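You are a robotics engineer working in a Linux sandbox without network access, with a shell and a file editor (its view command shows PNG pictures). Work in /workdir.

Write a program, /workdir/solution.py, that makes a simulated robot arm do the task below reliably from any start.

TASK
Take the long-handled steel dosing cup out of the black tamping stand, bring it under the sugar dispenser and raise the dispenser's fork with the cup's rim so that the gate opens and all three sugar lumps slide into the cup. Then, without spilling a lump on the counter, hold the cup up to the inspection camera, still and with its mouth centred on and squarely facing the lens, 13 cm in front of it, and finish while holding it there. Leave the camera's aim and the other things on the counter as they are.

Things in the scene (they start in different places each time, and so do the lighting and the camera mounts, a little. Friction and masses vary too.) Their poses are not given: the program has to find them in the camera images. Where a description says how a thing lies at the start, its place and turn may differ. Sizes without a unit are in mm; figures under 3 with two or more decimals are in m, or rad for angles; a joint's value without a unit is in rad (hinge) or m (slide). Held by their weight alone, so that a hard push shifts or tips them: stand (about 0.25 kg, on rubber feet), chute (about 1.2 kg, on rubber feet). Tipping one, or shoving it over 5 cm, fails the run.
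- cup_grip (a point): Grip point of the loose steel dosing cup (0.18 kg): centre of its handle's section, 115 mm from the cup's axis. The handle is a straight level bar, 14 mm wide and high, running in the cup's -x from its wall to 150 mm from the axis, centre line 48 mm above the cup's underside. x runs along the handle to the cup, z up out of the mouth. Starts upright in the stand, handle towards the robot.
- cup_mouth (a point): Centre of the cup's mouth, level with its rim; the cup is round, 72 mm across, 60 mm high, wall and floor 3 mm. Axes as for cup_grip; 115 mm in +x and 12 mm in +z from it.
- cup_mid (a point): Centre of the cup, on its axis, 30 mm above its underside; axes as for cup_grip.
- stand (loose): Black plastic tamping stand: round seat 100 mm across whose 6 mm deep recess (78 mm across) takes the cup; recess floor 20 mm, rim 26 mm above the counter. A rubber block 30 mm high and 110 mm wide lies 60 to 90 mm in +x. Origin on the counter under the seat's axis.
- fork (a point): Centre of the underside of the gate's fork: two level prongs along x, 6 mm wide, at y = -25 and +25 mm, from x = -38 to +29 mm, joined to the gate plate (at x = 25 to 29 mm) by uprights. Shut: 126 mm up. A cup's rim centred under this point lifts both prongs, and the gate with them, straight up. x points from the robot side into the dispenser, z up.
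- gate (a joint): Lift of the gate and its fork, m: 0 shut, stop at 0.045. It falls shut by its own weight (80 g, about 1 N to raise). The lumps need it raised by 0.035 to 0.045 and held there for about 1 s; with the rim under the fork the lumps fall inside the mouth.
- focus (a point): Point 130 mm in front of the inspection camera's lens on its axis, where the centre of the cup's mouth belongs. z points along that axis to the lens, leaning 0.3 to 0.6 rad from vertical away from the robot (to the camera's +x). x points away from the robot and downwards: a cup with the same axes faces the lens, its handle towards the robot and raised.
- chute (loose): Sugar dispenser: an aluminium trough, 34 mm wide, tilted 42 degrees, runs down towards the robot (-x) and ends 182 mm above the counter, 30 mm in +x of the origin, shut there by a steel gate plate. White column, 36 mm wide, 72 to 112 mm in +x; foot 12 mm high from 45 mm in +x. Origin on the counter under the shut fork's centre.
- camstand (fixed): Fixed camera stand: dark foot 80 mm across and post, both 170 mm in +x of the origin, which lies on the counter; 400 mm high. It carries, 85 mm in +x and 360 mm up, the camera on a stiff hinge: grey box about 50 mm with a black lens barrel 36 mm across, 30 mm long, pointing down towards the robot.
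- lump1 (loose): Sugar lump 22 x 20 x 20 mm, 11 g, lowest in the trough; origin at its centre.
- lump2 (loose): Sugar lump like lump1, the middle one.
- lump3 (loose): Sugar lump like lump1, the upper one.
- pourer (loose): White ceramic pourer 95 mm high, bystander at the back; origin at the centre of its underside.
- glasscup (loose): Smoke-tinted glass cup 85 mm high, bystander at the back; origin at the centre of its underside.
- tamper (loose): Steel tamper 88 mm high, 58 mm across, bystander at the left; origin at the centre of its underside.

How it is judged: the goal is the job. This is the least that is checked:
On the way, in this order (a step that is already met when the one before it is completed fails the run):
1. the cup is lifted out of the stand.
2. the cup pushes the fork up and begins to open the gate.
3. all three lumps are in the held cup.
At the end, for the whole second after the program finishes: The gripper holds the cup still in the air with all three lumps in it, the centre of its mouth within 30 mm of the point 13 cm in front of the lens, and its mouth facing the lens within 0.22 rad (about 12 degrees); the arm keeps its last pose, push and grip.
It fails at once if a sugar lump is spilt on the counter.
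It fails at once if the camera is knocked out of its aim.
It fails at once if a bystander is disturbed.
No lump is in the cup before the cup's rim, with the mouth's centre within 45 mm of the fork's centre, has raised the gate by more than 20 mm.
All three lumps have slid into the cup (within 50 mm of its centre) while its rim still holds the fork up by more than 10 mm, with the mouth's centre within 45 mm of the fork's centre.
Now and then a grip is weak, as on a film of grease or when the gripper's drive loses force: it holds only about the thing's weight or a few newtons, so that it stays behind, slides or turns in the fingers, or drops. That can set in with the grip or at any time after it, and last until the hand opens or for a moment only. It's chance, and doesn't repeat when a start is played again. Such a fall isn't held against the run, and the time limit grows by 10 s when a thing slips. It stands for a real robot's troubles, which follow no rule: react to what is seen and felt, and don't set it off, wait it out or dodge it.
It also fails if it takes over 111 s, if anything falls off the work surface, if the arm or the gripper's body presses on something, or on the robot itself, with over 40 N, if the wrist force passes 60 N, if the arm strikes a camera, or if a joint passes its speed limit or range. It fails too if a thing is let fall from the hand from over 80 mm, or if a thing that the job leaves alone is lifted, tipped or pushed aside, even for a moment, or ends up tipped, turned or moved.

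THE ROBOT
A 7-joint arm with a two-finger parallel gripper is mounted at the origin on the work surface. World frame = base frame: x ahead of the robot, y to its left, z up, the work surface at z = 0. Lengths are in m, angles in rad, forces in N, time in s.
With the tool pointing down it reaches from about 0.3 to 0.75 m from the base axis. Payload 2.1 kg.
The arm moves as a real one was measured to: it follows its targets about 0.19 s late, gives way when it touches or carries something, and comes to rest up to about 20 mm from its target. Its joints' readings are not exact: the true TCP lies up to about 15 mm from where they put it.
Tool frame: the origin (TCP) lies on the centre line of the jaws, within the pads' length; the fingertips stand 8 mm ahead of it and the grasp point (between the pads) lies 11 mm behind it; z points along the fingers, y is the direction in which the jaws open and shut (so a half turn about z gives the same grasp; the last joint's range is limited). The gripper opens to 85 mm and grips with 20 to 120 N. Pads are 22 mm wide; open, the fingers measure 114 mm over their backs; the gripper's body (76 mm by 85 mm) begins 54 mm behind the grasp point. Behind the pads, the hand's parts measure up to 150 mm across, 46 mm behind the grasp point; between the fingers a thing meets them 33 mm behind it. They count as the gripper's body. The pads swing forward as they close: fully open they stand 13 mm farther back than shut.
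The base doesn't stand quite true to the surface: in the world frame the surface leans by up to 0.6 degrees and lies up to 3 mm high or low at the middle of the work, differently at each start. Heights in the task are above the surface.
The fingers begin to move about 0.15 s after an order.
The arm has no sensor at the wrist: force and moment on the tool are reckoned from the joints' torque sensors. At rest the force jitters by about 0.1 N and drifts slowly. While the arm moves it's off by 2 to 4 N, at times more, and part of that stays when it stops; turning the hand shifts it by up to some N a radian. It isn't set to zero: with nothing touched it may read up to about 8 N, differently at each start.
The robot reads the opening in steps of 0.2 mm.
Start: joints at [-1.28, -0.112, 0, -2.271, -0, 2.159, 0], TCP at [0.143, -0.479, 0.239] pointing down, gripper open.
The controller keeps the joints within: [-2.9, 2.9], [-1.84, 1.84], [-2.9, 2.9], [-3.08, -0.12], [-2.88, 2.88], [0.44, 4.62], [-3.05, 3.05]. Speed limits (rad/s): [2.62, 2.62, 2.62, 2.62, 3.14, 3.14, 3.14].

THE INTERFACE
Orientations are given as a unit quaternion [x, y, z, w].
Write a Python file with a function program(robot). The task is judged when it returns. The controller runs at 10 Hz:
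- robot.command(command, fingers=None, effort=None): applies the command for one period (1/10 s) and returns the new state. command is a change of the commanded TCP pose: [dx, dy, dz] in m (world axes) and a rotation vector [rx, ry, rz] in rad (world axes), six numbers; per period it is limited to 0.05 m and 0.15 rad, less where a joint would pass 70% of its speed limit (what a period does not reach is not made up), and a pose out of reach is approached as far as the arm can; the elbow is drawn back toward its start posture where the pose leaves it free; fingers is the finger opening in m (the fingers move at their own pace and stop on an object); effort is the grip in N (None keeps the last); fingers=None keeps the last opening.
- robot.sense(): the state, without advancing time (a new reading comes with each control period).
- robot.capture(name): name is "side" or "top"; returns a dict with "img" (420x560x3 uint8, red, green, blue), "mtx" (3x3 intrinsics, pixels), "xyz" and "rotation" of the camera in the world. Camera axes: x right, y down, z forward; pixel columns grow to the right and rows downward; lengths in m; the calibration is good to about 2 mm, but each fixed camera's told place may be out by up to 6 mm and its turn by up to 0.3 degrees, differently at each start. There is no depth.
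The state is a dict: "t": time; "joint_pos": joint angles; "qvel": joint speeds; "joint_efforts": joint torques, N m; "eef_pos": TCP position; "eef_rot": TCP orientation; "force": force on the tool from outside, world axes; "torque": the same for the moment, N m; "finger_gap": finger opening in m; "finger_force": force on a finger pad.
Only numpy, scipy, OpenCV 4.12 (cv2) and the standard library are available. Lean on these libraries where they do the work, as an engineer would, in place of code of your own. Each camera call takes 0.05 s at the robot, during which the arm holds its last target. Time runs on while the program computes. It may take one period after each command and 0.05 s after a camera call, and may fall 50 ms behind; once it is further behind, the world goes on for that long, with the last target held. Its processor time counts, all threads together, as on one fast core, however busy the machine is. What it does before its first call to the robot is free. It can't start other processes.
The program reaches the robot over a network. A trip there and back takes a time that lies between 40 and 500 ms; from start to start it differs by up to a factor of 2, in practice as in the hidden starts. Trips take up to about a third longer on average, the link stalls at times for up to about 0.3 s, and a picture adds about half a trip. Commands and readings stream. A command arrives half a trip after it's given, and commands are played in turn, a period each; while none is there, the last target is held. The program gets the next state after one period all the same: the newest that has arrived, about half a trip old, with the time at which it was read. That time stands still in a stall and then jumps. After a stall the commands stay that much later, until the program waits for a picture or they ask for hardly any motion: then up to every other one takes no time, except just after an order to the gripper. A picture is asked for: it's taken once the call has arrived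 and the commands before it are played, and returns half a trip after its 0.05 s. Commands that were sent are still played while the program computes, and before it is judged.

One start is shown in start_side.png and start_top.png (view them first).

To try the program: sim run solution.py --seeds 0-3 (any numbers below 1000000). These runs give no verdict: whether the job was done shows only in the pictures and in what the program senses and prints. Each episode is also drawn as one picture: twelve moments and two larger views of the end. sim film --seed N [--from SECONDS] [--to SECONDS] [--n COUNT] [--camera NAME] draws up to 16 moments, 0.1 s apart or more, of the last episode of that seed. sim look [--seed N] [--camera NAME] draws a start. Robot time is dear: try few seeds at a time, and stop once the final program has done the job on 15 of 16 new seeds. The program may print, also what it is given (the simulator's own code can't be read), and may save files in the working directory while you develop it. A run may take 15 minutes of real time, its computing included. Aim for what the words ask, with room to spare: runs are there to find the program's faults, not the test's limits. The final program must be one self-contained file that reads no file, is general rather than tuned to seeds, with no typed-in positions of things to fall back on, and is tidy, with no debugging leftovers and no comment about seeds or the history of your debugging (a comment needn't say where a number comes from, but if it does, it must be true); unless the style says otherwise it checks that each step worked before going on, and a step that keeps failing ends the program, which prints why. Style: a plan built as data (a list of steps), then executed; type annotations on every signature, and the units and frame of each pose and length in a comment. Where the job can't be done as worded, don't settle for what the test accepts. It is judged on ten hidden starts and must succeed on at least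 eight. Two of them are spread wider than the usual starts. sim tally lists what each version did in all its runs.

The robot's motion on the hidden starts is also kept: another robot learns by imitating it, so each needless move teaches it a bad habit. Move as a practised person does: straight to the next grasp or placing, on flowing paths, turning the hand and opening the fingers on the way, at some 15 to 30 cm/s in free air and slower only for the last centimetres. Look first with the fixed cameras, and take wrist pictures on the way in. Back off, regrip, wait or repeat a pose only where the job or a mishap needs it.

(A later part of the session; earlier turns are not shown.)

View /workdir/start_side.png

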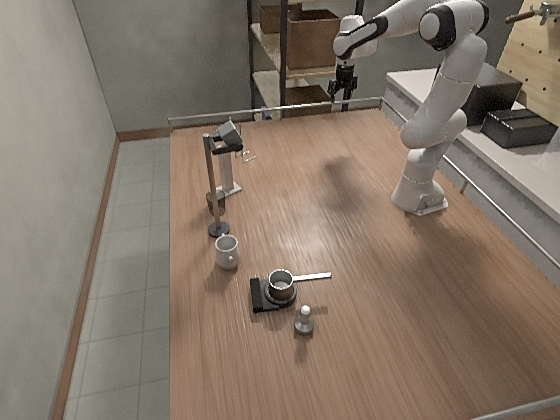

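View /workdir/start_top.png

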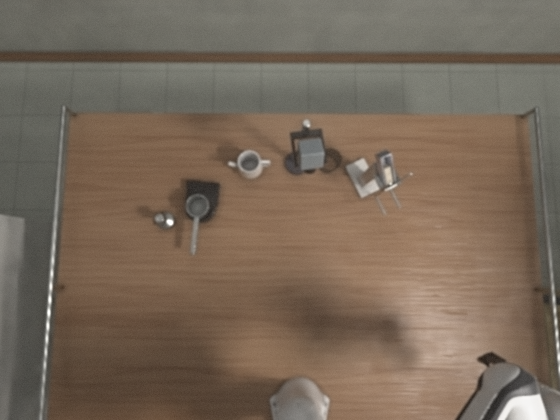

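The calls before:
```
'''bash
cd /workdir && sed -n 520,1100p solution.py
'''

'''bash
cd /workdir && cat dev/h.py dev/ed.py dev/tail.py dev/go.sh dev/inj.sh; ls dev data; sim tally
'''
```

```text
            self.droop = np.r_[droop[0] * outward / np.linalg.norm(outward), droop[1], 0, 0, 0]
        poses = np.vstack([self.goal] + [path for path, _ in legs])
        speeds = np.concatenate([np.full(len(np.atleast_2d(path)), v) for path, v in legs])
        hops = np.diff(poses, axis=0)
        times = np.r_[0, np.cumsum(np.maximum(np.linalg.norm(hops[:, :3], axis=1) / speeds,
                                              np.abs(hops[:, 3:]).max(1) / TURN_RATE) + 1e-6)]
        ticks = np.arange(-2, np.ceil(times[-1] / PERIOD) + 4) * PERIOD
        path = np.column_stack([np.interp(ticks, times, values) for values in poses.T])
        for width in (4, 3):
            path = uniform_filter1d(path, width, axis=0, mode="nearest")
        calm = self.state["force"]
        for tick, pose in enumerate(path[1:]):
            self.step(pose, None if tick else fingers, yielding=tick < len(self.sent))
            if np.linalg.norm(self.state["force"] - calm) > BUMP_FORCE:
                self.step(self.sent[-6] + self.droop, yielding=True)
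                raise Slip("the hand ran into something")

    def wait(self, seconds: float, yielding: bool = False) -> None:
        for _ in range(round(seconds / PERIOD)):
            self.step(self.goal, yielding=yielding)

    def settle(self, tolerance: float, seconds: float) -> None:
        """Hold the goal until the hand is within tolerance, m, or the time is up."""
        for _ in range(round(seconds / PERIOD)):
            if np.linalg.norm((self.pose - self.goal) * LEVER) < tolerance:
                break
            self.step(self.goal)

    def close(self) -> None:
        """Close the fingers on the handle, letting it centre the hand."""
        self.step(self.goal, fingers=0.0)
        for _ in range(20):
            self.step(self.goal, yielding=True)
            if self.state["finger_force"] > WEAK_GRIP or self.state["finger_gap"] < HANDLE_GAP[0]:
                break
        if self.state["finger_gap"] > HANDLE_GAP[1]:
            raise Slip("the fingers did not close on the handle")
        self.holding = self.firm = True
        self.feel_grip()

    def release(self) -> None:
        self.holding = self.firm = False
        self.step(self.goal, fingers=OPENING)
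        self.wait(0.5, yielding=True)

    def look(self, *cameras: str) -> list[View]:
        views = [View(self.robot, name) for name in cameras]
        self.state = self.robot.sense()
        self.sent.extend([self.sent[-1]] * len(self.sent))
        self.feel_grip()
        return views


# ------------------------------------------------------------------------------------ routes

# Balls that enclose the hand and wrist, and the cup: centre and radius, m, in their own frames
HAND_BALLS = np.array([[0, 0, 0, 0.025], [0, -0.03, 0.05, 0.04], [0, 0.03, 0.05, 0.04],
                       [0, 0, 0.11, 0.05], [0, 0, 0.17, 0.05], [0.042, -0.042, 0.18, 0.04],
                       [0, 0, 0.23, 0.06], [0, 0, 0.3, 0.06]])
CUP_BALLS = np.array([[0, 0, -0.03, 0.043], [-0.065, 0, -0.012, 0.015]])
CLEARANCE = 0.035           # m kept from things where the way allows
BYSTANDER_HEIGHT = 0.095    # m
WRIST = 0.262               # m from the grasp point up the hand to the wrist
WRIST_ROOM = 0.33           # m from the base axis to the wrist, within which the arm is cramped


def obstacle_points(things: Sequence[Thing], top: View, bystanders: Array) -> cKDTree:
    """Points on the things' edges and on the bystanders (a mask of top) ahead of the robot."""
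    corners = Shape.of(*things).quads[:, :4]
    points = list(np.linspace(corners, np.roll(corners, 1, axis=1), 12).reshape(-1, 3))
    for pixel in 3 * np.argwhere(bystanders[::3, ::3])[:, ::-1]:
        x, y, _ = top.locate(pixel, BYSTANDER_HEIGHT / 2)
        if x > 0.3:
            points += [(x, y, z) for z in np.linspace(0, BYSTANDER_HEIGHT, 4)]
    return cKDTree(np.unique(np.round(np.array(points) / 0.006), axis=0) * 0.006)


def cramping(poses: Array) -> Array:
    """For each hand pose, how much too near the base the wrist is, m."""
    wrists = poses[:, :3] + Rotation.from_euler("ZYX", poses[:, 3:]).apply([0, 0, WRIST])
    return np.maximum(WRIST_ROOM - np.hypot(wrists[:, 0], wrists[:, 1]), 0)


def crowding(poses: Array, balls: Array, obstacles: cKDTree) -> Array:
    """For each hand pose, the squared shortfall of clearance and of room to the base, m^2."""
    turns = Rotation.from_euler("ZYX", poses[:, 3:]).as_matrix()
    centres = np.einsum("nij,bj->nbi", turns, balls[:, :3]) + poses[:, None, :3]
    gaps = obstacles.query(centres, distance_upper_bound=0.1)[0] - balls[:, 3]
    return (np.maximum(CLEARANCE - gaps, 0) ** 2).sum(1) + 0.3 * cramping(poses) ** 2


def route(start: Array, end: Array, climb: Span, balls: Array, obstacles: cKDTree) -> Array:
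    """The shortest roomy curve between two hand poses, bowed to or from the base as needed.

    It is a cubic Bezier curve. climb is the share of the change in height and pitch that is done
    at each of its two inner control points.
    """
    u = np.linspace(0, 1, 25)[:, None]
    blend = np.hstack([(1 - u) ** 3, 3 * u * (1 - u) ** 2, 3 * u ** 2 * (1 - u), u ** 3])
    controls = start + np.outer([0, 0.2, 0.8, 1], end - start)
    controls[1:3, [2, 4]] = (start + np.outer(climb, end - start))[:, [2, 4]]
    outward = controls[1:3, :2] / np.linalg.norm(controls[1:3, :2], axis=1, keepdims=True)

    def cost(curve: Array) -> float:
        hops = np.linalg.norm(np.diff(curve[:, :3], axis=0), axis=1)
        return float(hops @ (1 + 4000 * crowding(curve[1:], balls, obstacles)))

    curves = []
    for bows in product(np.arange(-0.2, 0.13, 0.04), repeat=2):
        bowed = controls.copy()
        bowed[1:3, :2] += outward * np.array(bows)[:, None]
        curves.append(blend @ bowed)
    return min(curves, key=cost)


# ---------------------------------------------------------------------------- finding things

GOOD_LOOKS, GOOD_EDGES = 0.3, 0.2       # least scores of a match
SWINGS = np.r_[0:0.25:0.08, 0.35:1.5:0.14]    # rad that the cup may have swung down in the fingers
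# How the cup can rest: the mouth's height, m, and its pitch, rad. It stands on the counter or in
# the stand, or has tipped back onto the end of its handle from one of them.
RESTING = ((CUP_HEIGHT, 0.0), (SEATED, 0.0), (0.069, -0.35), (0.095, -0.55), (0.116, -0.75))
SLIDE_REACH = 8                         # px that a model is slid about its expected place


def cup_in_stand(xy: Array, yaw: float) -> list[Thing]:
    return [Thing(STAND, np.r_[xy, 0, yaw, 0, 0]), Thing(CUP, np.r_[xy, SEATED, yaw, 0, 0])]


def loose_cup(xy: Array, yaw: float) -> list[Thing]:
    return [Thing(CUP, np.r_[xy, (CUP_HEIGHT + SEATED) / 2, yaw, 0, 0])]


def camera_stand(xy: Array, yaw: float) -> list[Thing]:
    return [Thing(CAMSTAND, np.r_[xy, 0, yaw, 0, 0], joint=0.45)]


def dispenser(xy: Array, yaw: float) -> list[Thing]:
    return [Thing(CHUTE, np.r_[xy, 0, yaw, 0, 0])]


def strike_out(top: View, things: Sequence[Thing]) -> None:
    """Keep the pixels of things that are accounted for out of later searches."""
    whole = np.array([[0, 0], top.rgb.shape[1::-1]])
    top.evidence[grown(top.draw(Shape.of(*things), np.zeros(2), whole) > 0, 2)] = 0


def unexplained(top: View) -> Array:
    """Mask of the things that have not been struck out."""
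    solid = (top.evidence[..., :AROUND].max(2) > 0.3).astype(np.uint8)
    return cv2.morphologyEx(solid, cv2.MORPH_OPEN, np.ones((5, 5), np.uint8)) > 0


def find_stations(top: View, side: View) -> list[Thing]:
    """The stand, the cup in it, the camstand and the chute."""
    things: list[Thing] = []
    for guesses in (cup_in_stand, camera_stand, dispenser):
        score, found = search(top, guesses, np.linspace(-0.8, 0.8, 13), things, 4)[0]
        if score < GOOD_LOOKS:
            raise Mishap(f"no {guesses.__name__.replace('_', ' ')} is in sight")
        for thing in found:
            tilt = 0.2 * (thing.mesh is CAMSTAND)
            rest = things + [other for other in found if other.mesh is CUP is not thing.mesh]
            things.append(refine(thing, [top], (0.02, 0.02, 0, 0.3, 0, 0, tilt, 0, 0),
                                 (2, 1.5, 1.2), rest))
        strike_out(top, things)
    scores, _ = match_edges(side, Shape.of(*things), Shape.of(), np.zeros(2), SLIDE_REACH)
    shift = peak(scores)[1] - SLIDE_REACH
    things = [replace(thing, shift=shift.astype(float)) for thing in things]
    for index in range(1, len(things)):
        tilt = 0.2 * (things[index].mesh is CAMSTAND)
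        things[index] = refine(things[index], [top, side], (0.01, 0.01, 0, 0.2, 0, 0, tilt, 1, 1),
                               (1.3, 1, 0.8), things[:index] + things[index + 1:])
    return things


def fit_cup(views: Sequence[View], guesses: Sequence[Thing], spread: Array,
            scene: Sequence[Thing], hand: Thing, least: float = GOOD_EDGES) -> Thing | None:
    """The best of the guesses fitted to the pictures, or None if no cup is seen there.

    The first guess is the likeliest; spread is the uncertainty of each one's x, y and z, m.
    """
    known = Shape.of(hand, *scene)
    grid = np.mgrid[-2.4:2.4:25j, -2.4:2.4:25j, -2.4:2.4:9j].reshape(3, -1).T   # in spreads

    def align(cup: Thing) -> tuple[float, Thing]:
        """The score at the place on which the views agree best, and the cup moved there."""
        agreement, outline = np.zeros(len(grid)), 60.0
        for view in views:
            scores, seen = match_edges(view, Shape.of(cup), known, cup.shift, SLIDE_REACH)
            offsets = view.project(cup.pose[:3] + grid * spread) - view.project(cup.pose[:3])
            agreement += map_coordinates(scores, offsets.T[::-1] + SLIDE_REACH, order=1)
            outline += seen
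        merit = agreement / outline - 0.012 * (grid ** 2).sum(1)
        return merit.max(), cup.moved(np.r_[grid[merit.argmax()] * spread, np.zeros(6)])

    merits, cups = zip(*map(align, guesses))
    best = int(np.argmax(merits + 0.015 * np.eye(len(merits))[0]))
    LOG('  scores', np.round(merits, 2).tolist())
    if merits[best] < least:
        return None
    return refine(cups[best], views, (*spread, 0.04, 0.07, 0, 0, 0, 0), (1.5, 1.1, 0.8, 0.8),
                  scene, [hand])


def find_loose_cup(top: View, side: View, last_seen: Thing, scene: Sequence[Thing], hand: Thing,
                   bystanders: Array) -> Thing:
    """The cup, wherever it has come to rest with its mouth up."""
    top.evidence[grown(bystanders, 3)] = 0
    yaws = last_seen.pose[3] + np.linspace(-2.4, 2.4, 33)
    guesses = []
    for score, (found,) in search(top, loose_cup, yaws, [*scene, hand], 7):
        LOG('  found', round(score, 2), found.pose)
        if score > GOOD_LOOKS:
            mouth, yaw = top.project(found.pose[:3]), found.pose[3]
            guesses += [Thing(CUP, np.r_[top.locate(mouth, height), yaw, pitch, 0],
                              shift=last_seen.shift) for height, pitch in RESTING]
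    cup = guesses and fit_cup([top, side], guesses, np.array([0.01, 0.01, 0.002]), scene, hand,
                              1.5 * GOOD_EDGES)
    if not cup:
        raise Mishap("no upright cup is in sight")
    LOG('  refound', cup.pose)
    return cup


def sugar_remains(top: View, chute: Thing) -> bool:
    """Whether the lower trough shows the cream colour of sugar, against its bare upper end."""
    along = np.r_[32:80:7, 102, 108, 114]
    spots = np.array([[(x, y, 20) for y in (-4, 0, 4)] for x in along], float)   # trough frame, mm
    pixels = top.project(transform(frame_of(chute.pose), transform(TROUGH_MM, spots) / 1000))
    warmth = cv2.remap(top.colour, pixels.astype(np.float32), None, cv2.INTER_LINEAR)[..., 1].mean(1)
    LOG('  cream', (warmth[:-3].max() - warmth[-3:].mean()).round(1))
    return bool(warmth[:-3].max() - warmth[-3:].mean() > 7)


def LOG(*a):
    print(*a)


# --------------------------------------------------------------------------------------- job

class Job:
    """What is known of the scene, and the steps that act on it."""

    stand: Thing
    cup: Thing              # as last seen
    camstand: Thing
    chute: Thing
    bystanders: Array       # mask of the top picture
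    obstacles: cKDTree

    def __init__(self, robot: Any) -> None:
        self.arm = Arm(robot)
        self.in_hand = np.eye(4)    # the cup's frame in the hand's, as the joints read that
        self.lean = 0.0             # the cup's pitch in the hand when it was taken, rad
        self.taken_at: Array | None = None      # the hand's pose then, until it carries the cup off
        self.gate_aim = GATE_OPEN   # m of lift
        self.filled = False

    @property
    def scene(self) -> list[Thing]:
        return [self.stand, self.camstand, self.chute]

    @property
    def balls(self) -> Array:
        cup = np.c_[transform(self.in_hand, CUP_BALLS[:, :3]), CUP_BALLS[:, 3]]
        return np.vstack([HAND_BALLS, cup]) if self.arm.holding else HAND_BALLS

    def hand_for(self, cup: Array) -> Array:
        """The hand's pose that puts the held cup at a pose."""
        return pose_of(frame_of(cup) @ np.linalg.inv(self.in_hand))

    def cup_at(self, hand: Array) -> Array:
        """The held cup's pose for a pose of the hand."""
        return pose_of(frame_of(hand) @ self.in_hand)

    def locate_cup(self, views: Sequence[View], near: Thing) -> bool:
        """See how the cup lies in the hand, in the same terms as the thing that it is near."""
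        hand = self.arm.pose
        expected = Thing(CUP, self.cup_at(hand), shift=near.shift)
        guesses = [expected.moved(swing * np.eye(9)[4]) for swing in SWINGS]
        lift = np.clip(expected.pose[2] - FORK_SHUT, 0, GATE_STOP) * (near is self.chute)
        scene = [self.stand, self.camstand, replace(self.chute, joint=lift)]
        cup = fit_cup(views, guesses, np.array([0.010, 0.010, 0.004]), scene, Thing(HAND, hand))
        if cup is not None:
            LOG('  delta', cup.pose - expected.pose, 'cup', cup.pose)
            self.cup = cup
            self.in_hand = np.linalg.inv(frame_of(hand)) @ frame_of(cup.pose)
        return cup is not None

    def measure_cup(self, views: Sequence[View], near: Thing, max_turn: float) -> bool:
        """locate_cup, raising Slip if it has slid, or turned by more than max_turn, rad."""
        before = self.in_hand
        seen = self.locate_cup(views, near)
        slide = np.linalg.norm((self.in_hand - before) @ (*HOLD, 1))
        if slide > MAX_SLIDE or pose_of(self.in_hand)[4] - self.lean > max_turn:
            raise Slip("the cup has moved in the fingers")
        return seen

    def see_cup(self, near: Thing, max_turn: float) -> bool:
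        """measure_cup with the side camera, and with the top one as well if that shows nothing."""
        views = self.arm.look("side")
        return (self.measure_cup(views, near, max_turn)
                or self.measure_cup(views + self.arm.look("top"), near, max_turn))

    def survey(self) -> None:
        top, side = self.arm.look("top", "side")
        self.stand, self.cup, self.camstand, self.chute = find_stations(top, side)
        self.bystanders = unexplained(top)
        self.obstacles = obstacle_points(self.scene, top, self.bystanders)
        sugar_remains(top, self.chute)
        LOG('cup', self.cup.pose[[0, 1, 3]], 'cam', self.camstand.pose[[0, 1, 3]], round(self.camstand.joint, 3), 'chute', self.chute.pose[[0, 1, 3]])

    def grasp(self) -> None:
        """Take the handle from above, the hand leaning back as far as the arm has room for."""
        for lean in np.linspace(LEAN[1], LEAN[0], 7):
            self.lean = max(min(lean, self.cup.pose[4] + 0.5), -0.4)
            self.in_hand = np.linalg.inv(frame(HOLD, pitch=-self.lean) @ frame((0, 0, SHALLOW)))
            hand = self.hand_for(self.cup.pose)
            if not cramping(np.array([hand, self.hand_for(self.chute.pose)])).any():
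                break
        path = route(self.arm.goal, raised(hand, 0.035), (0.1, 0.6), self.balls, self.obstacles)
        self.arm.move((path[:-2], FAST), (path[-2:], 1.5 * CAREFUL), (hand, SLOW),
                      droop=EMPTY_DROOP, fingers=OPENING)
        self.taken_at = hand
        self.arm.close()
        LOG('  grasp', self.arm.pose - hand, 'lean', round(self.lean, 2), self.arm.state['finger_gap'])
        grasped = np.where([0, 0, 1, 0, 1, 0], self.arm.pose, hand)     # the jaws square the rest
        self.in_hand = np.linalg.inv(frame_of(grasped)) @ frame_of(self.cup.pose)

    def lift(self) -> None:
        """Lift the cup clear and level it, and see that it came along."""
        cup = self.cup_at(self.arm.goal)
        level = np.r_[cup[:2], max(cup[2] + 0.035, CARRIED), cup[3], 0, 0]
        self.arm.move((self.hand_for(level), CAREFUL), droop=RISING_DROOP)
        if not self.see_cup(self.cup, 0.15):
            raise Slip("the cup is not seen in the hand")
        self.taken_at = None
        if self.lean < LEAN[0] / 2:
            raise Slip("the hand leans over the cup")

    def carry(self) -> None:
        """Bring the cup under the fork, its handle turned aside if the hand needs the room."""
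        turns = np.linspace(-0.5, 0.5, 11)
        hands = np.array([self.hand_for(self.chute.pose + [0, 0, CARRIED, turn, 0, 0])
                          for turn in turns])
        end = hands[np.argmin(crowding(hands, HAND_BALLS, self.obstacles) + 0.001 * turns ** 2)]
        path = route(self.arm.goal, end, (0.3, 1), self.balls, self.obstacles)
        self.arm.move((path[:-2], FAST), (path[-2:], CAREFUL), droop=LEVEL_DROOP)
        if not self.measure_cup(self.arm.look("side", "top"), self.chute, 0.18):
            raise Slip("the cup is not seen under the fork")

    def fill(self) -> None:
        """Centre the rim under the fork, raise the gate and hold it until the trough is empty."""
        rim = np.r_[self.chute.pose[:2], FORK_SHUT, self.cup.pose[3], 0, 0]
        if self.cup.pose[2] < FORK_SHUT:
            path = [raised(rim, -0.004), raised(rim, self.gate_aim + DIP)]
        else:
            path = [raised(rim, self.gate_aim)]
        self.arm.move((np.array([self.hand_for(cup) for cup in path]), SLOW), droop=RISING_DROOP)
        self.arm.wait(0.6)
        side, top = self.arm.look("side", "top")
        LOG('  fill err', self.arm.pose - self.arm.goal, self.arm.state['finger_force'])
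        if not self.measure_cup([side, top], self.chute, 0.35):
            raise Slip("the cup is not seen under the fork")
        rem = sugar_remains(top, self.chute)
        if self.cup.pose[2] + RIM_TO_FORK * abs(self.cup.pose[4]) < FORK_SHUT + GATE_PASSES:
            raise Mishap("the gate is not up far enough")
        if rem:
            self.gate_aim = GATE_STOP
            raise Mishap("sugar is left in the trough")
        self.filled = True

    def present(self) -> None:
        """Let the gate down and bring the mouth to the point in front of the lens."""
        start = raised(self.arm.goal, min(0.0, CARRIED - 0.002 - self.cup_at(self.arm.goal)[2]))
        path = route(start, self.hand_for(self.focus), (0, 0.3), self.balls, self.obstacles)
        self.arm.move((start, CAREFUL), (path[:-2], FAST), (path[-2:], CAREFUL), droop=TILTED_DROOP)

    @property
    def focus(self) -> Array:
        """The pose in which the cup faces the lens."""
        _, camera = self.camstand.parts()[1]
        return pose_of(camera @ frame((0, 0, -FOCUS_RANGE)))

    def aim(self) -> None:
        """Come to rest with the mouth on the lens's axis, and see that it is."""
        goal = self.hand_for(self.focus)
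        if np.abs(goal - self.arm.goal).max() > 1e-6:
            self.arm.move((goal, SLOW))
        self.arm.settle(0.005, 1.0)
        seen = self.see_cup(self.camstand, 0.5)
        miss = self.cup.pose - self.focus
        LOG('  final', miss)
        if seen and (np.linalg.norm(miss[:3]) > 0.015 or abs(miss[4]) > 0.09):
            raise Mishap("the mouth is off the lens's axis")

    def put_down(self) -> None:
        """Stand the cup where it was taken or on a free spot, rolling it upright, and let go."""
        self.arm.firm = False
        with suppress(Dropped):
            if self.arm.holding and self.taken_at is not None:
                self.arm.move((self.taken_at, SLOW), droop=EMPTY_DROOP, fingers=LOOSE)
            elif self.arm.holding:
                self.arm.wait(0.3)
                self.locate_cup(self.arm.look("side", "top"), self.cup)
                arc = self.landing()
                height = np.clip(self.arm.goal[2] - arc[0, 2], 0, 0.04)
                self.arm.move((raised(arc[0], height), CAREFUL), (arc[0], SLOW), droop=LEVEL_DROOP)
                self.arm.move((arc, SLOW), droop=EMPTY_DROOP, fingers=LOOSE)
        self.arm.release()
        self.taken_at = None

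    def landing(self) -> Array:
        """Hand poses that roll the cup upright about its lowest edge, on a free spot nearby."""
        hand = np.r_[self.arm.goal[:4], -self.lean, 0]
        cup = self.cup_at(hand)
        grasp_point = transform(np.linalg.inv(self.in_hand), np.zeros(3))       # cup frame
        edge = transform(frame_of(cup), np.array(FAR_EDGE))

        def arc(xy: Array) -> Array:
            return np.array([np.r_[transform(frame(np.r_[xy, 0], cup[3], pitch),
                                             grasp_point - FAR_EDGE), hand[3:]]
                             for pitch in np.linspace(max(cup[4], 0), 0, 8)])

        def cost(offset: Array) -> float:
            hands = arc(edge[:2] + offset)
            standing = np.c_[transform(frame(np.r_[edge[:2] + offset, 0], cup[3]),
                                       CUP_BALLS[:, :3] - FAR_EDGE), CUP_BALLS[:, 3]]
            gaps = self.obstacles.query(standing[:, :3])[0] - standing[:, 3]
            return float(np.linalg.norm(offset) + 400 * (
                crowding(hands, HAND_BALLS, self.obstacles).mean()
                + (np.maximum(CLEARANCE - gaps, 0) ** 2).sum()))

        offsets = np.array(list(product(np.arange(-0.14, 0.09, 0.02), np.arange(-0.16, 0.17, 0.02))))
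        return arc(edge[:2] + min(offsets, key=cost))

    def find_cup(self) -> None:
        """Draw the hand up and back out of the cameras' way, and find the cup where it rests."""
        up = np.r_[self.arm.goal[:2], max(self.arm.goal[2], 0.13), self.arm.goal[3:]]
        bearing = np.arctan2(up[1], up[0]) - np.copysign(0.35, up[1])
        aside = np.array([0.39 * np.cos(bearing), 0.39 * np.sin(bearing), 0.19, bearing, -0.15, 0])
        self.arm.move((up, CAREFUL), (route(up, aside, (0.3, 1), self.balls, self.obstacles), FAST))
        top, side = self.arm.look("top", "side")
        hand = Thing(HAND, self.arm.pose)
        self.cup = find_loose_cup(top, side, self.cup, self.scene, hand, self.bystanders)


# -------------------------------------------------------------------------------------- plan

@dataclass(frozen=True)
class Step:
    """An action that raises Mishap unless it finds that it worked."""
    name: str
    action: Callable[[Job], None]
    only_while_empty: bool = False


SURVEY = [Step("find the things", Job.survey)]
WORK = [Step("grasp the handle", Job.grasp),
        Step("lift the cup", Job.lift),
        Step("bring the cup under the fork", Job.carry, only_while_empty=True),
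        Step("raise the fork", Job.fill, only_while_empty=True),
        Step("bring the cup to the camera", Job.present),
        Step("face the lens", Job.aim)]
RECOVERY = [Step("put the cup down", Job.put_down),
            Step("find the cup again", Job.find_cup)]


def program(robot: Any) -> None:
    """Work through the plan. A failed step is repeated; after a slip the cup is taken anew."""
    job = Job(robot)
    plan = deque(SURVEY + WORK)
    failures: Counter[str] = Counter()
    while plan:
        step = plan.popleft()
        if step.only_while_empty and job.filled:
            continue
        try:
            step.action(job)
            LOG(f"{job.arm.state['t']:.1f} {step.name} done")
        except Mishap as mishap:
            failures[step.name] += 1
            if failures[step.name] >= MAX_FAILURES:
                print(f"Giving up: could not {step.name}, because {mishap}.")
                return
            print(f"Could not {step.name}, because {mishap}; trying again.")
            if isinstance(mishap, Slip):
                plan = deque(RECOVERY + WORK)
            else:
                plan.appendleft(step)
    print("The cup is filled and held up to the camera.")
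```

```text
import sys,time,pickle,glob; sys.path.insert(0,'/workdir'); sys.path.insert(0,'/workdir/dev')
import numpy as np, cv2
import solution as S
from vis import sheet
np.set_printoptions(precision=3,suppress=True,linewidth=220)
class Fake:
    def __init__(s,shots): s.shots=shots
    def capture(s,n): return s.shots[n]
    def sense(s): return dict(t=0,eef_pos=np.array([.143,-.479,.236]),eef_rot=np.array([.802,-.597,0,0]),force=np.zeros(3),finger_gap=.085)
def fake(seed):
    d=pickle.load(open(f'/workdir/data/s{seed}.pkl','rb')); return Fake({k:v[0] for k,v in d.items()})
def overlay(v,things,f=4,margin=10,scene=()):
    sh=S.Shape.of(*things); w=v.window(sh,things[0].shift,margin); lab=v.draw(sh+S.Shape.of(*scene),things[0].shift,w,f).astype(int)
    im=cv2.resize(S.crop(v.rgb,w),None,fx=f,fy=f,interpolation=cv2.INTER_CUBIC)[...,::-1].copy()
    own=np.where(lab<len(sh.looks),lab,0)
    e=(own!=np.roll(own,1,0))|(own!=np.roll(own,1,1)); im[e]=(im[e]*.4+np.array((0,255,0))*.6); return im
def load_run(s):
    return pickle.load(open(f'/workdir/data/run{s}.pkl','rb'))
def meas(R,k):
    n,nv,hand,in_hand,shift,scene,score,cup=R['meas'][k]
    views=[S.View(Fake({nm:c}),nm) for nm,c,_,_ in R['shots'][n-nv:n]]
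    scene=[S.Thing(m,p,sh) for m,(p,sh) in zip((S.STAND,S.CAMSTAND,S.CHUTE),scene)]
    return views,hand,in_hand,shift,scene,cup
def around(v,cup,shift,f=5,w=84,h=70,draw=True,scene=()):
    c=v.project(S.transform(S.frame_of(cup),np.array([-.045,0,-.02])),shift).astype(int); win=np.array([c-[w//2,h//2],c+[w//2,h//2]])
    im=cv2.resize(S.crop(v.rgb,win),None,fx=f,fy=f,interpolation=cv2.INTER_CUBIC)[...,::-1].copy()
    if draw:
        sh=S.Shape.of(S.Thing(S.CUP,cup,shift)); lab=v.draw(sh+S.Shape.of(*scene),shift,win,f).astype(int); own=np.where(lab<len(sh.looks),lab,0)
        e=(own!=np.roll(own,1,0))|(own!=np.roll(own,1,1)); im[e]=(im[e]*.5+np.array((0,255,0))*.5)
    return im
def de(t): return None if t is None else S.Thing(getattr(S,t[0]),*t[1:])
def meas(R,k):
    n,nv,g,spread,scene,hand,out=R['meas'][k]
    return [S.View(Fake({nm:c}),nm) for nm,c,_,_ in R['shots'][n-nv:n]],[de(t) for t in g],spread,[de(t) for t in scene],de(hand),de(out)
s=open('/workdir/solution.py').read()
def rep(a,b):
    global s
    assert s.count(a)==1,(s.count(a),a)
    s=s.replace(a,b)
def between(a,b,new):
    global s
    assert s.count(a)==1,(s.count(a),a)
    i=s.index(a); j=s.index(b,i); s=s[:i]+new+s[j:]
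def save(): open('/workdir/solution.py','w').write(s)

# ---- dev wrapper
import pickle as _pk, uuid as _uuid, traceback as _tb
np.set_printoptions(precision=4,suppress=True,linewidth=200)
_program=program
_NAMES={id(v):k for k,v in list(globals().items()) if isinstance(v,Mesh)}
def _ser(t): return None if t is None else (_NAMES[id(t.mesh)],t.pose,t.joint,t.shift)
class _Rec:
    def __init__(s,r): s.r=r; s.log=[]; s.shots=[]; s.meas=[]; s.job=None
    def sense(s): return s.r.sense()
    def command(s,c,fingers=None,effort=None):
        c,fingers,effort=_hook(s,c,fingers,effort)
        st=s.r.command(c,fingers,effort); a=s.job.arm
        s.log.append((np.array(c),fingers,effort,st,a.goal.copy(),a.droop.copy())); return st
    def capture(s,n):
        c=s.r.capture(n); s.shots.append((n,c,s.r.sense(),len(s.log))); return c
def _hook(s,c,f,e): return c,f,e
def program(robot):
    rec=_Rec(robot); init=Job.__init__; fh=fit_cup
    def i2(self,r): init(self,r); rec.job=self
    Job.__init__=i2
    def f2(views,guesses,spread,scene,hand,*a):
        out=fh(views,guesses,spread,scene,hand,*a)
        rec.meas.append((len(rec.shots),len(views),[_ser(g) for g in guesses],spread,[_ser(t) for t in scene],_ser(hand),_ser(out))); return out
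    globals()['fit_cup']=f2
    try: _program(rec)
    except BaseException: print(_tb.format_exc()[-900:])
    tag=_uuid.uuid4().hex[:8]; print('TAG',tag)
    _pk.dump(dict(log=rec.log,shots=rec.shots,meas=rec.meas),open(f'/workdir/data/run_{tag}.pkl','wb'))
cd /workdir; cat solution.py dev/tail.py $2 > dev/wrapped.py; sim run dev/wrapped.py --seeds $1 | python3 dev/ren.py
cd /workdir; (echo "INJ=$2"; cat dev/inject.py) > /tmp/inj_$1.py; cat solution.py dev/tail.py /tmp/inj_$1.py > dev/wrapped_$1.py; sim run dev/wrapped_$1.py --seeds $1 | python3 dev/ren.py | grep -v -e peaks -e printed
data:
coarse.pkl
id4.pkl
id5.pkl
run10.pkl
run11.pkl
run12.pkl
run13.pkl
run14.pkl
run15.pkl
run4.pkl
run5.pkl
run6.pkl
run7.pkl
run8.pkl
run9.pkl
runa4.pkl
runa5.pkl
s0.pkl
s1.pkl
s10.pkl
s11.pkl
s12.pkl
s13.pkl
s14.pkl
s15.pkl
s16.pkl
s17.pkl
s18.pkl
s19.pkl
s2.pkl
s20.pkl
s21.pkl
s22.pkl
s23.pkl
s3.pkl
s4.pkl
s5.pkl
s6.pkl
s7.pkl
s8.pkl
s9.pkl

dev:
ed.py
exp1.py
exp2.py
go.sh
h.py
ident.py
inj.sh
inject.py
kin.py
mont.py
plot.py
probe.py
prof.py
ren.py
t1.py
t10.py
t11.py
t12.py
t13.py
t14.py
t15.py
t16.py
t2.py
t3.py
t4.py
t5.py
t6.py
t7.py
t8.py
t9.py
tail.py
v1.py
vis.py
wrapped.py
wrapped_12.py
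wrapped_13.py
wrapped_14.py
wrapped_15.py
z.py
versions 1-1: 4 runs
version 2, dev/probe.py: 20 runs, on seeds 4-23; peak wrist force 0 N, highest fall 0 mm, largest shift of a thing to be left alone 0 mm
version 3, dev/ident.py: 2 runs, on seeds 4-5; peak wrist force 1 N, highest fall 0 mm, largest shift of a thing to be left alone 0 mm
version 4, dev/wrapped.py: 2 runs, on seeds 4-5; peak wrist force 5 N, highest fall 58 mm, largest shift of a thing to be left alone 4 mm
version 5, dev/wrapped.py: 1 runs, on seeds 5; peak wrist force 3 N, highest fall 68 mm, largest shift of a thing to be left alone 4 mm
version 6, dev/wrapped.py: 1 runs, on seeds 4; peak wrist force 2 N, highest fall 1 mm, largest shift of a thing to be left alone 0 mm
version 7, dev/wrapped.py: 1 runs, on seeds 4; peak wrist force 8 N, highest fall 0 mm, largest shift of a thing to be left alone 10 mm
version 8, dev/wrapped.py: 4 runs, on seeds 4-7; peak wrist force 5 N, highest fall 65 mm, largest shift of a thing to be left alone 5 mm
version 9, dev/wrapped.py: 4 runs, on seeds 8-11; peak wrist force 59 N, highest fall 61 mm, largest shift of a thing to be left alone 12 mm
version 10, dev/wrapped_12.py: 1 runs, on seeds 12; peak wrist force 3 N, highest fall 0 mm, largest shift of a thing to be left alone 1 mm
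version 11, dev/wrapped_13.py: 1 runs, on seeds 13; peak wrist force 20 N, highest fall 49 mm, largest shift of a thing to be left alone 6 mm
version 12, dev/wrapped_14.py: 1 runs, on seeds 14; peak wrist force 74 N, highest fall 65 mm, largest shift of a thing to be left alone 2 mm
version 13, dev/wrapped_15.py: 1 runs, on seeds 15; peak wrist force 8 N, highest fall 157 mm, largest shift of a thing to be left alone 77 mm
The program as it stands hasn't run.
```

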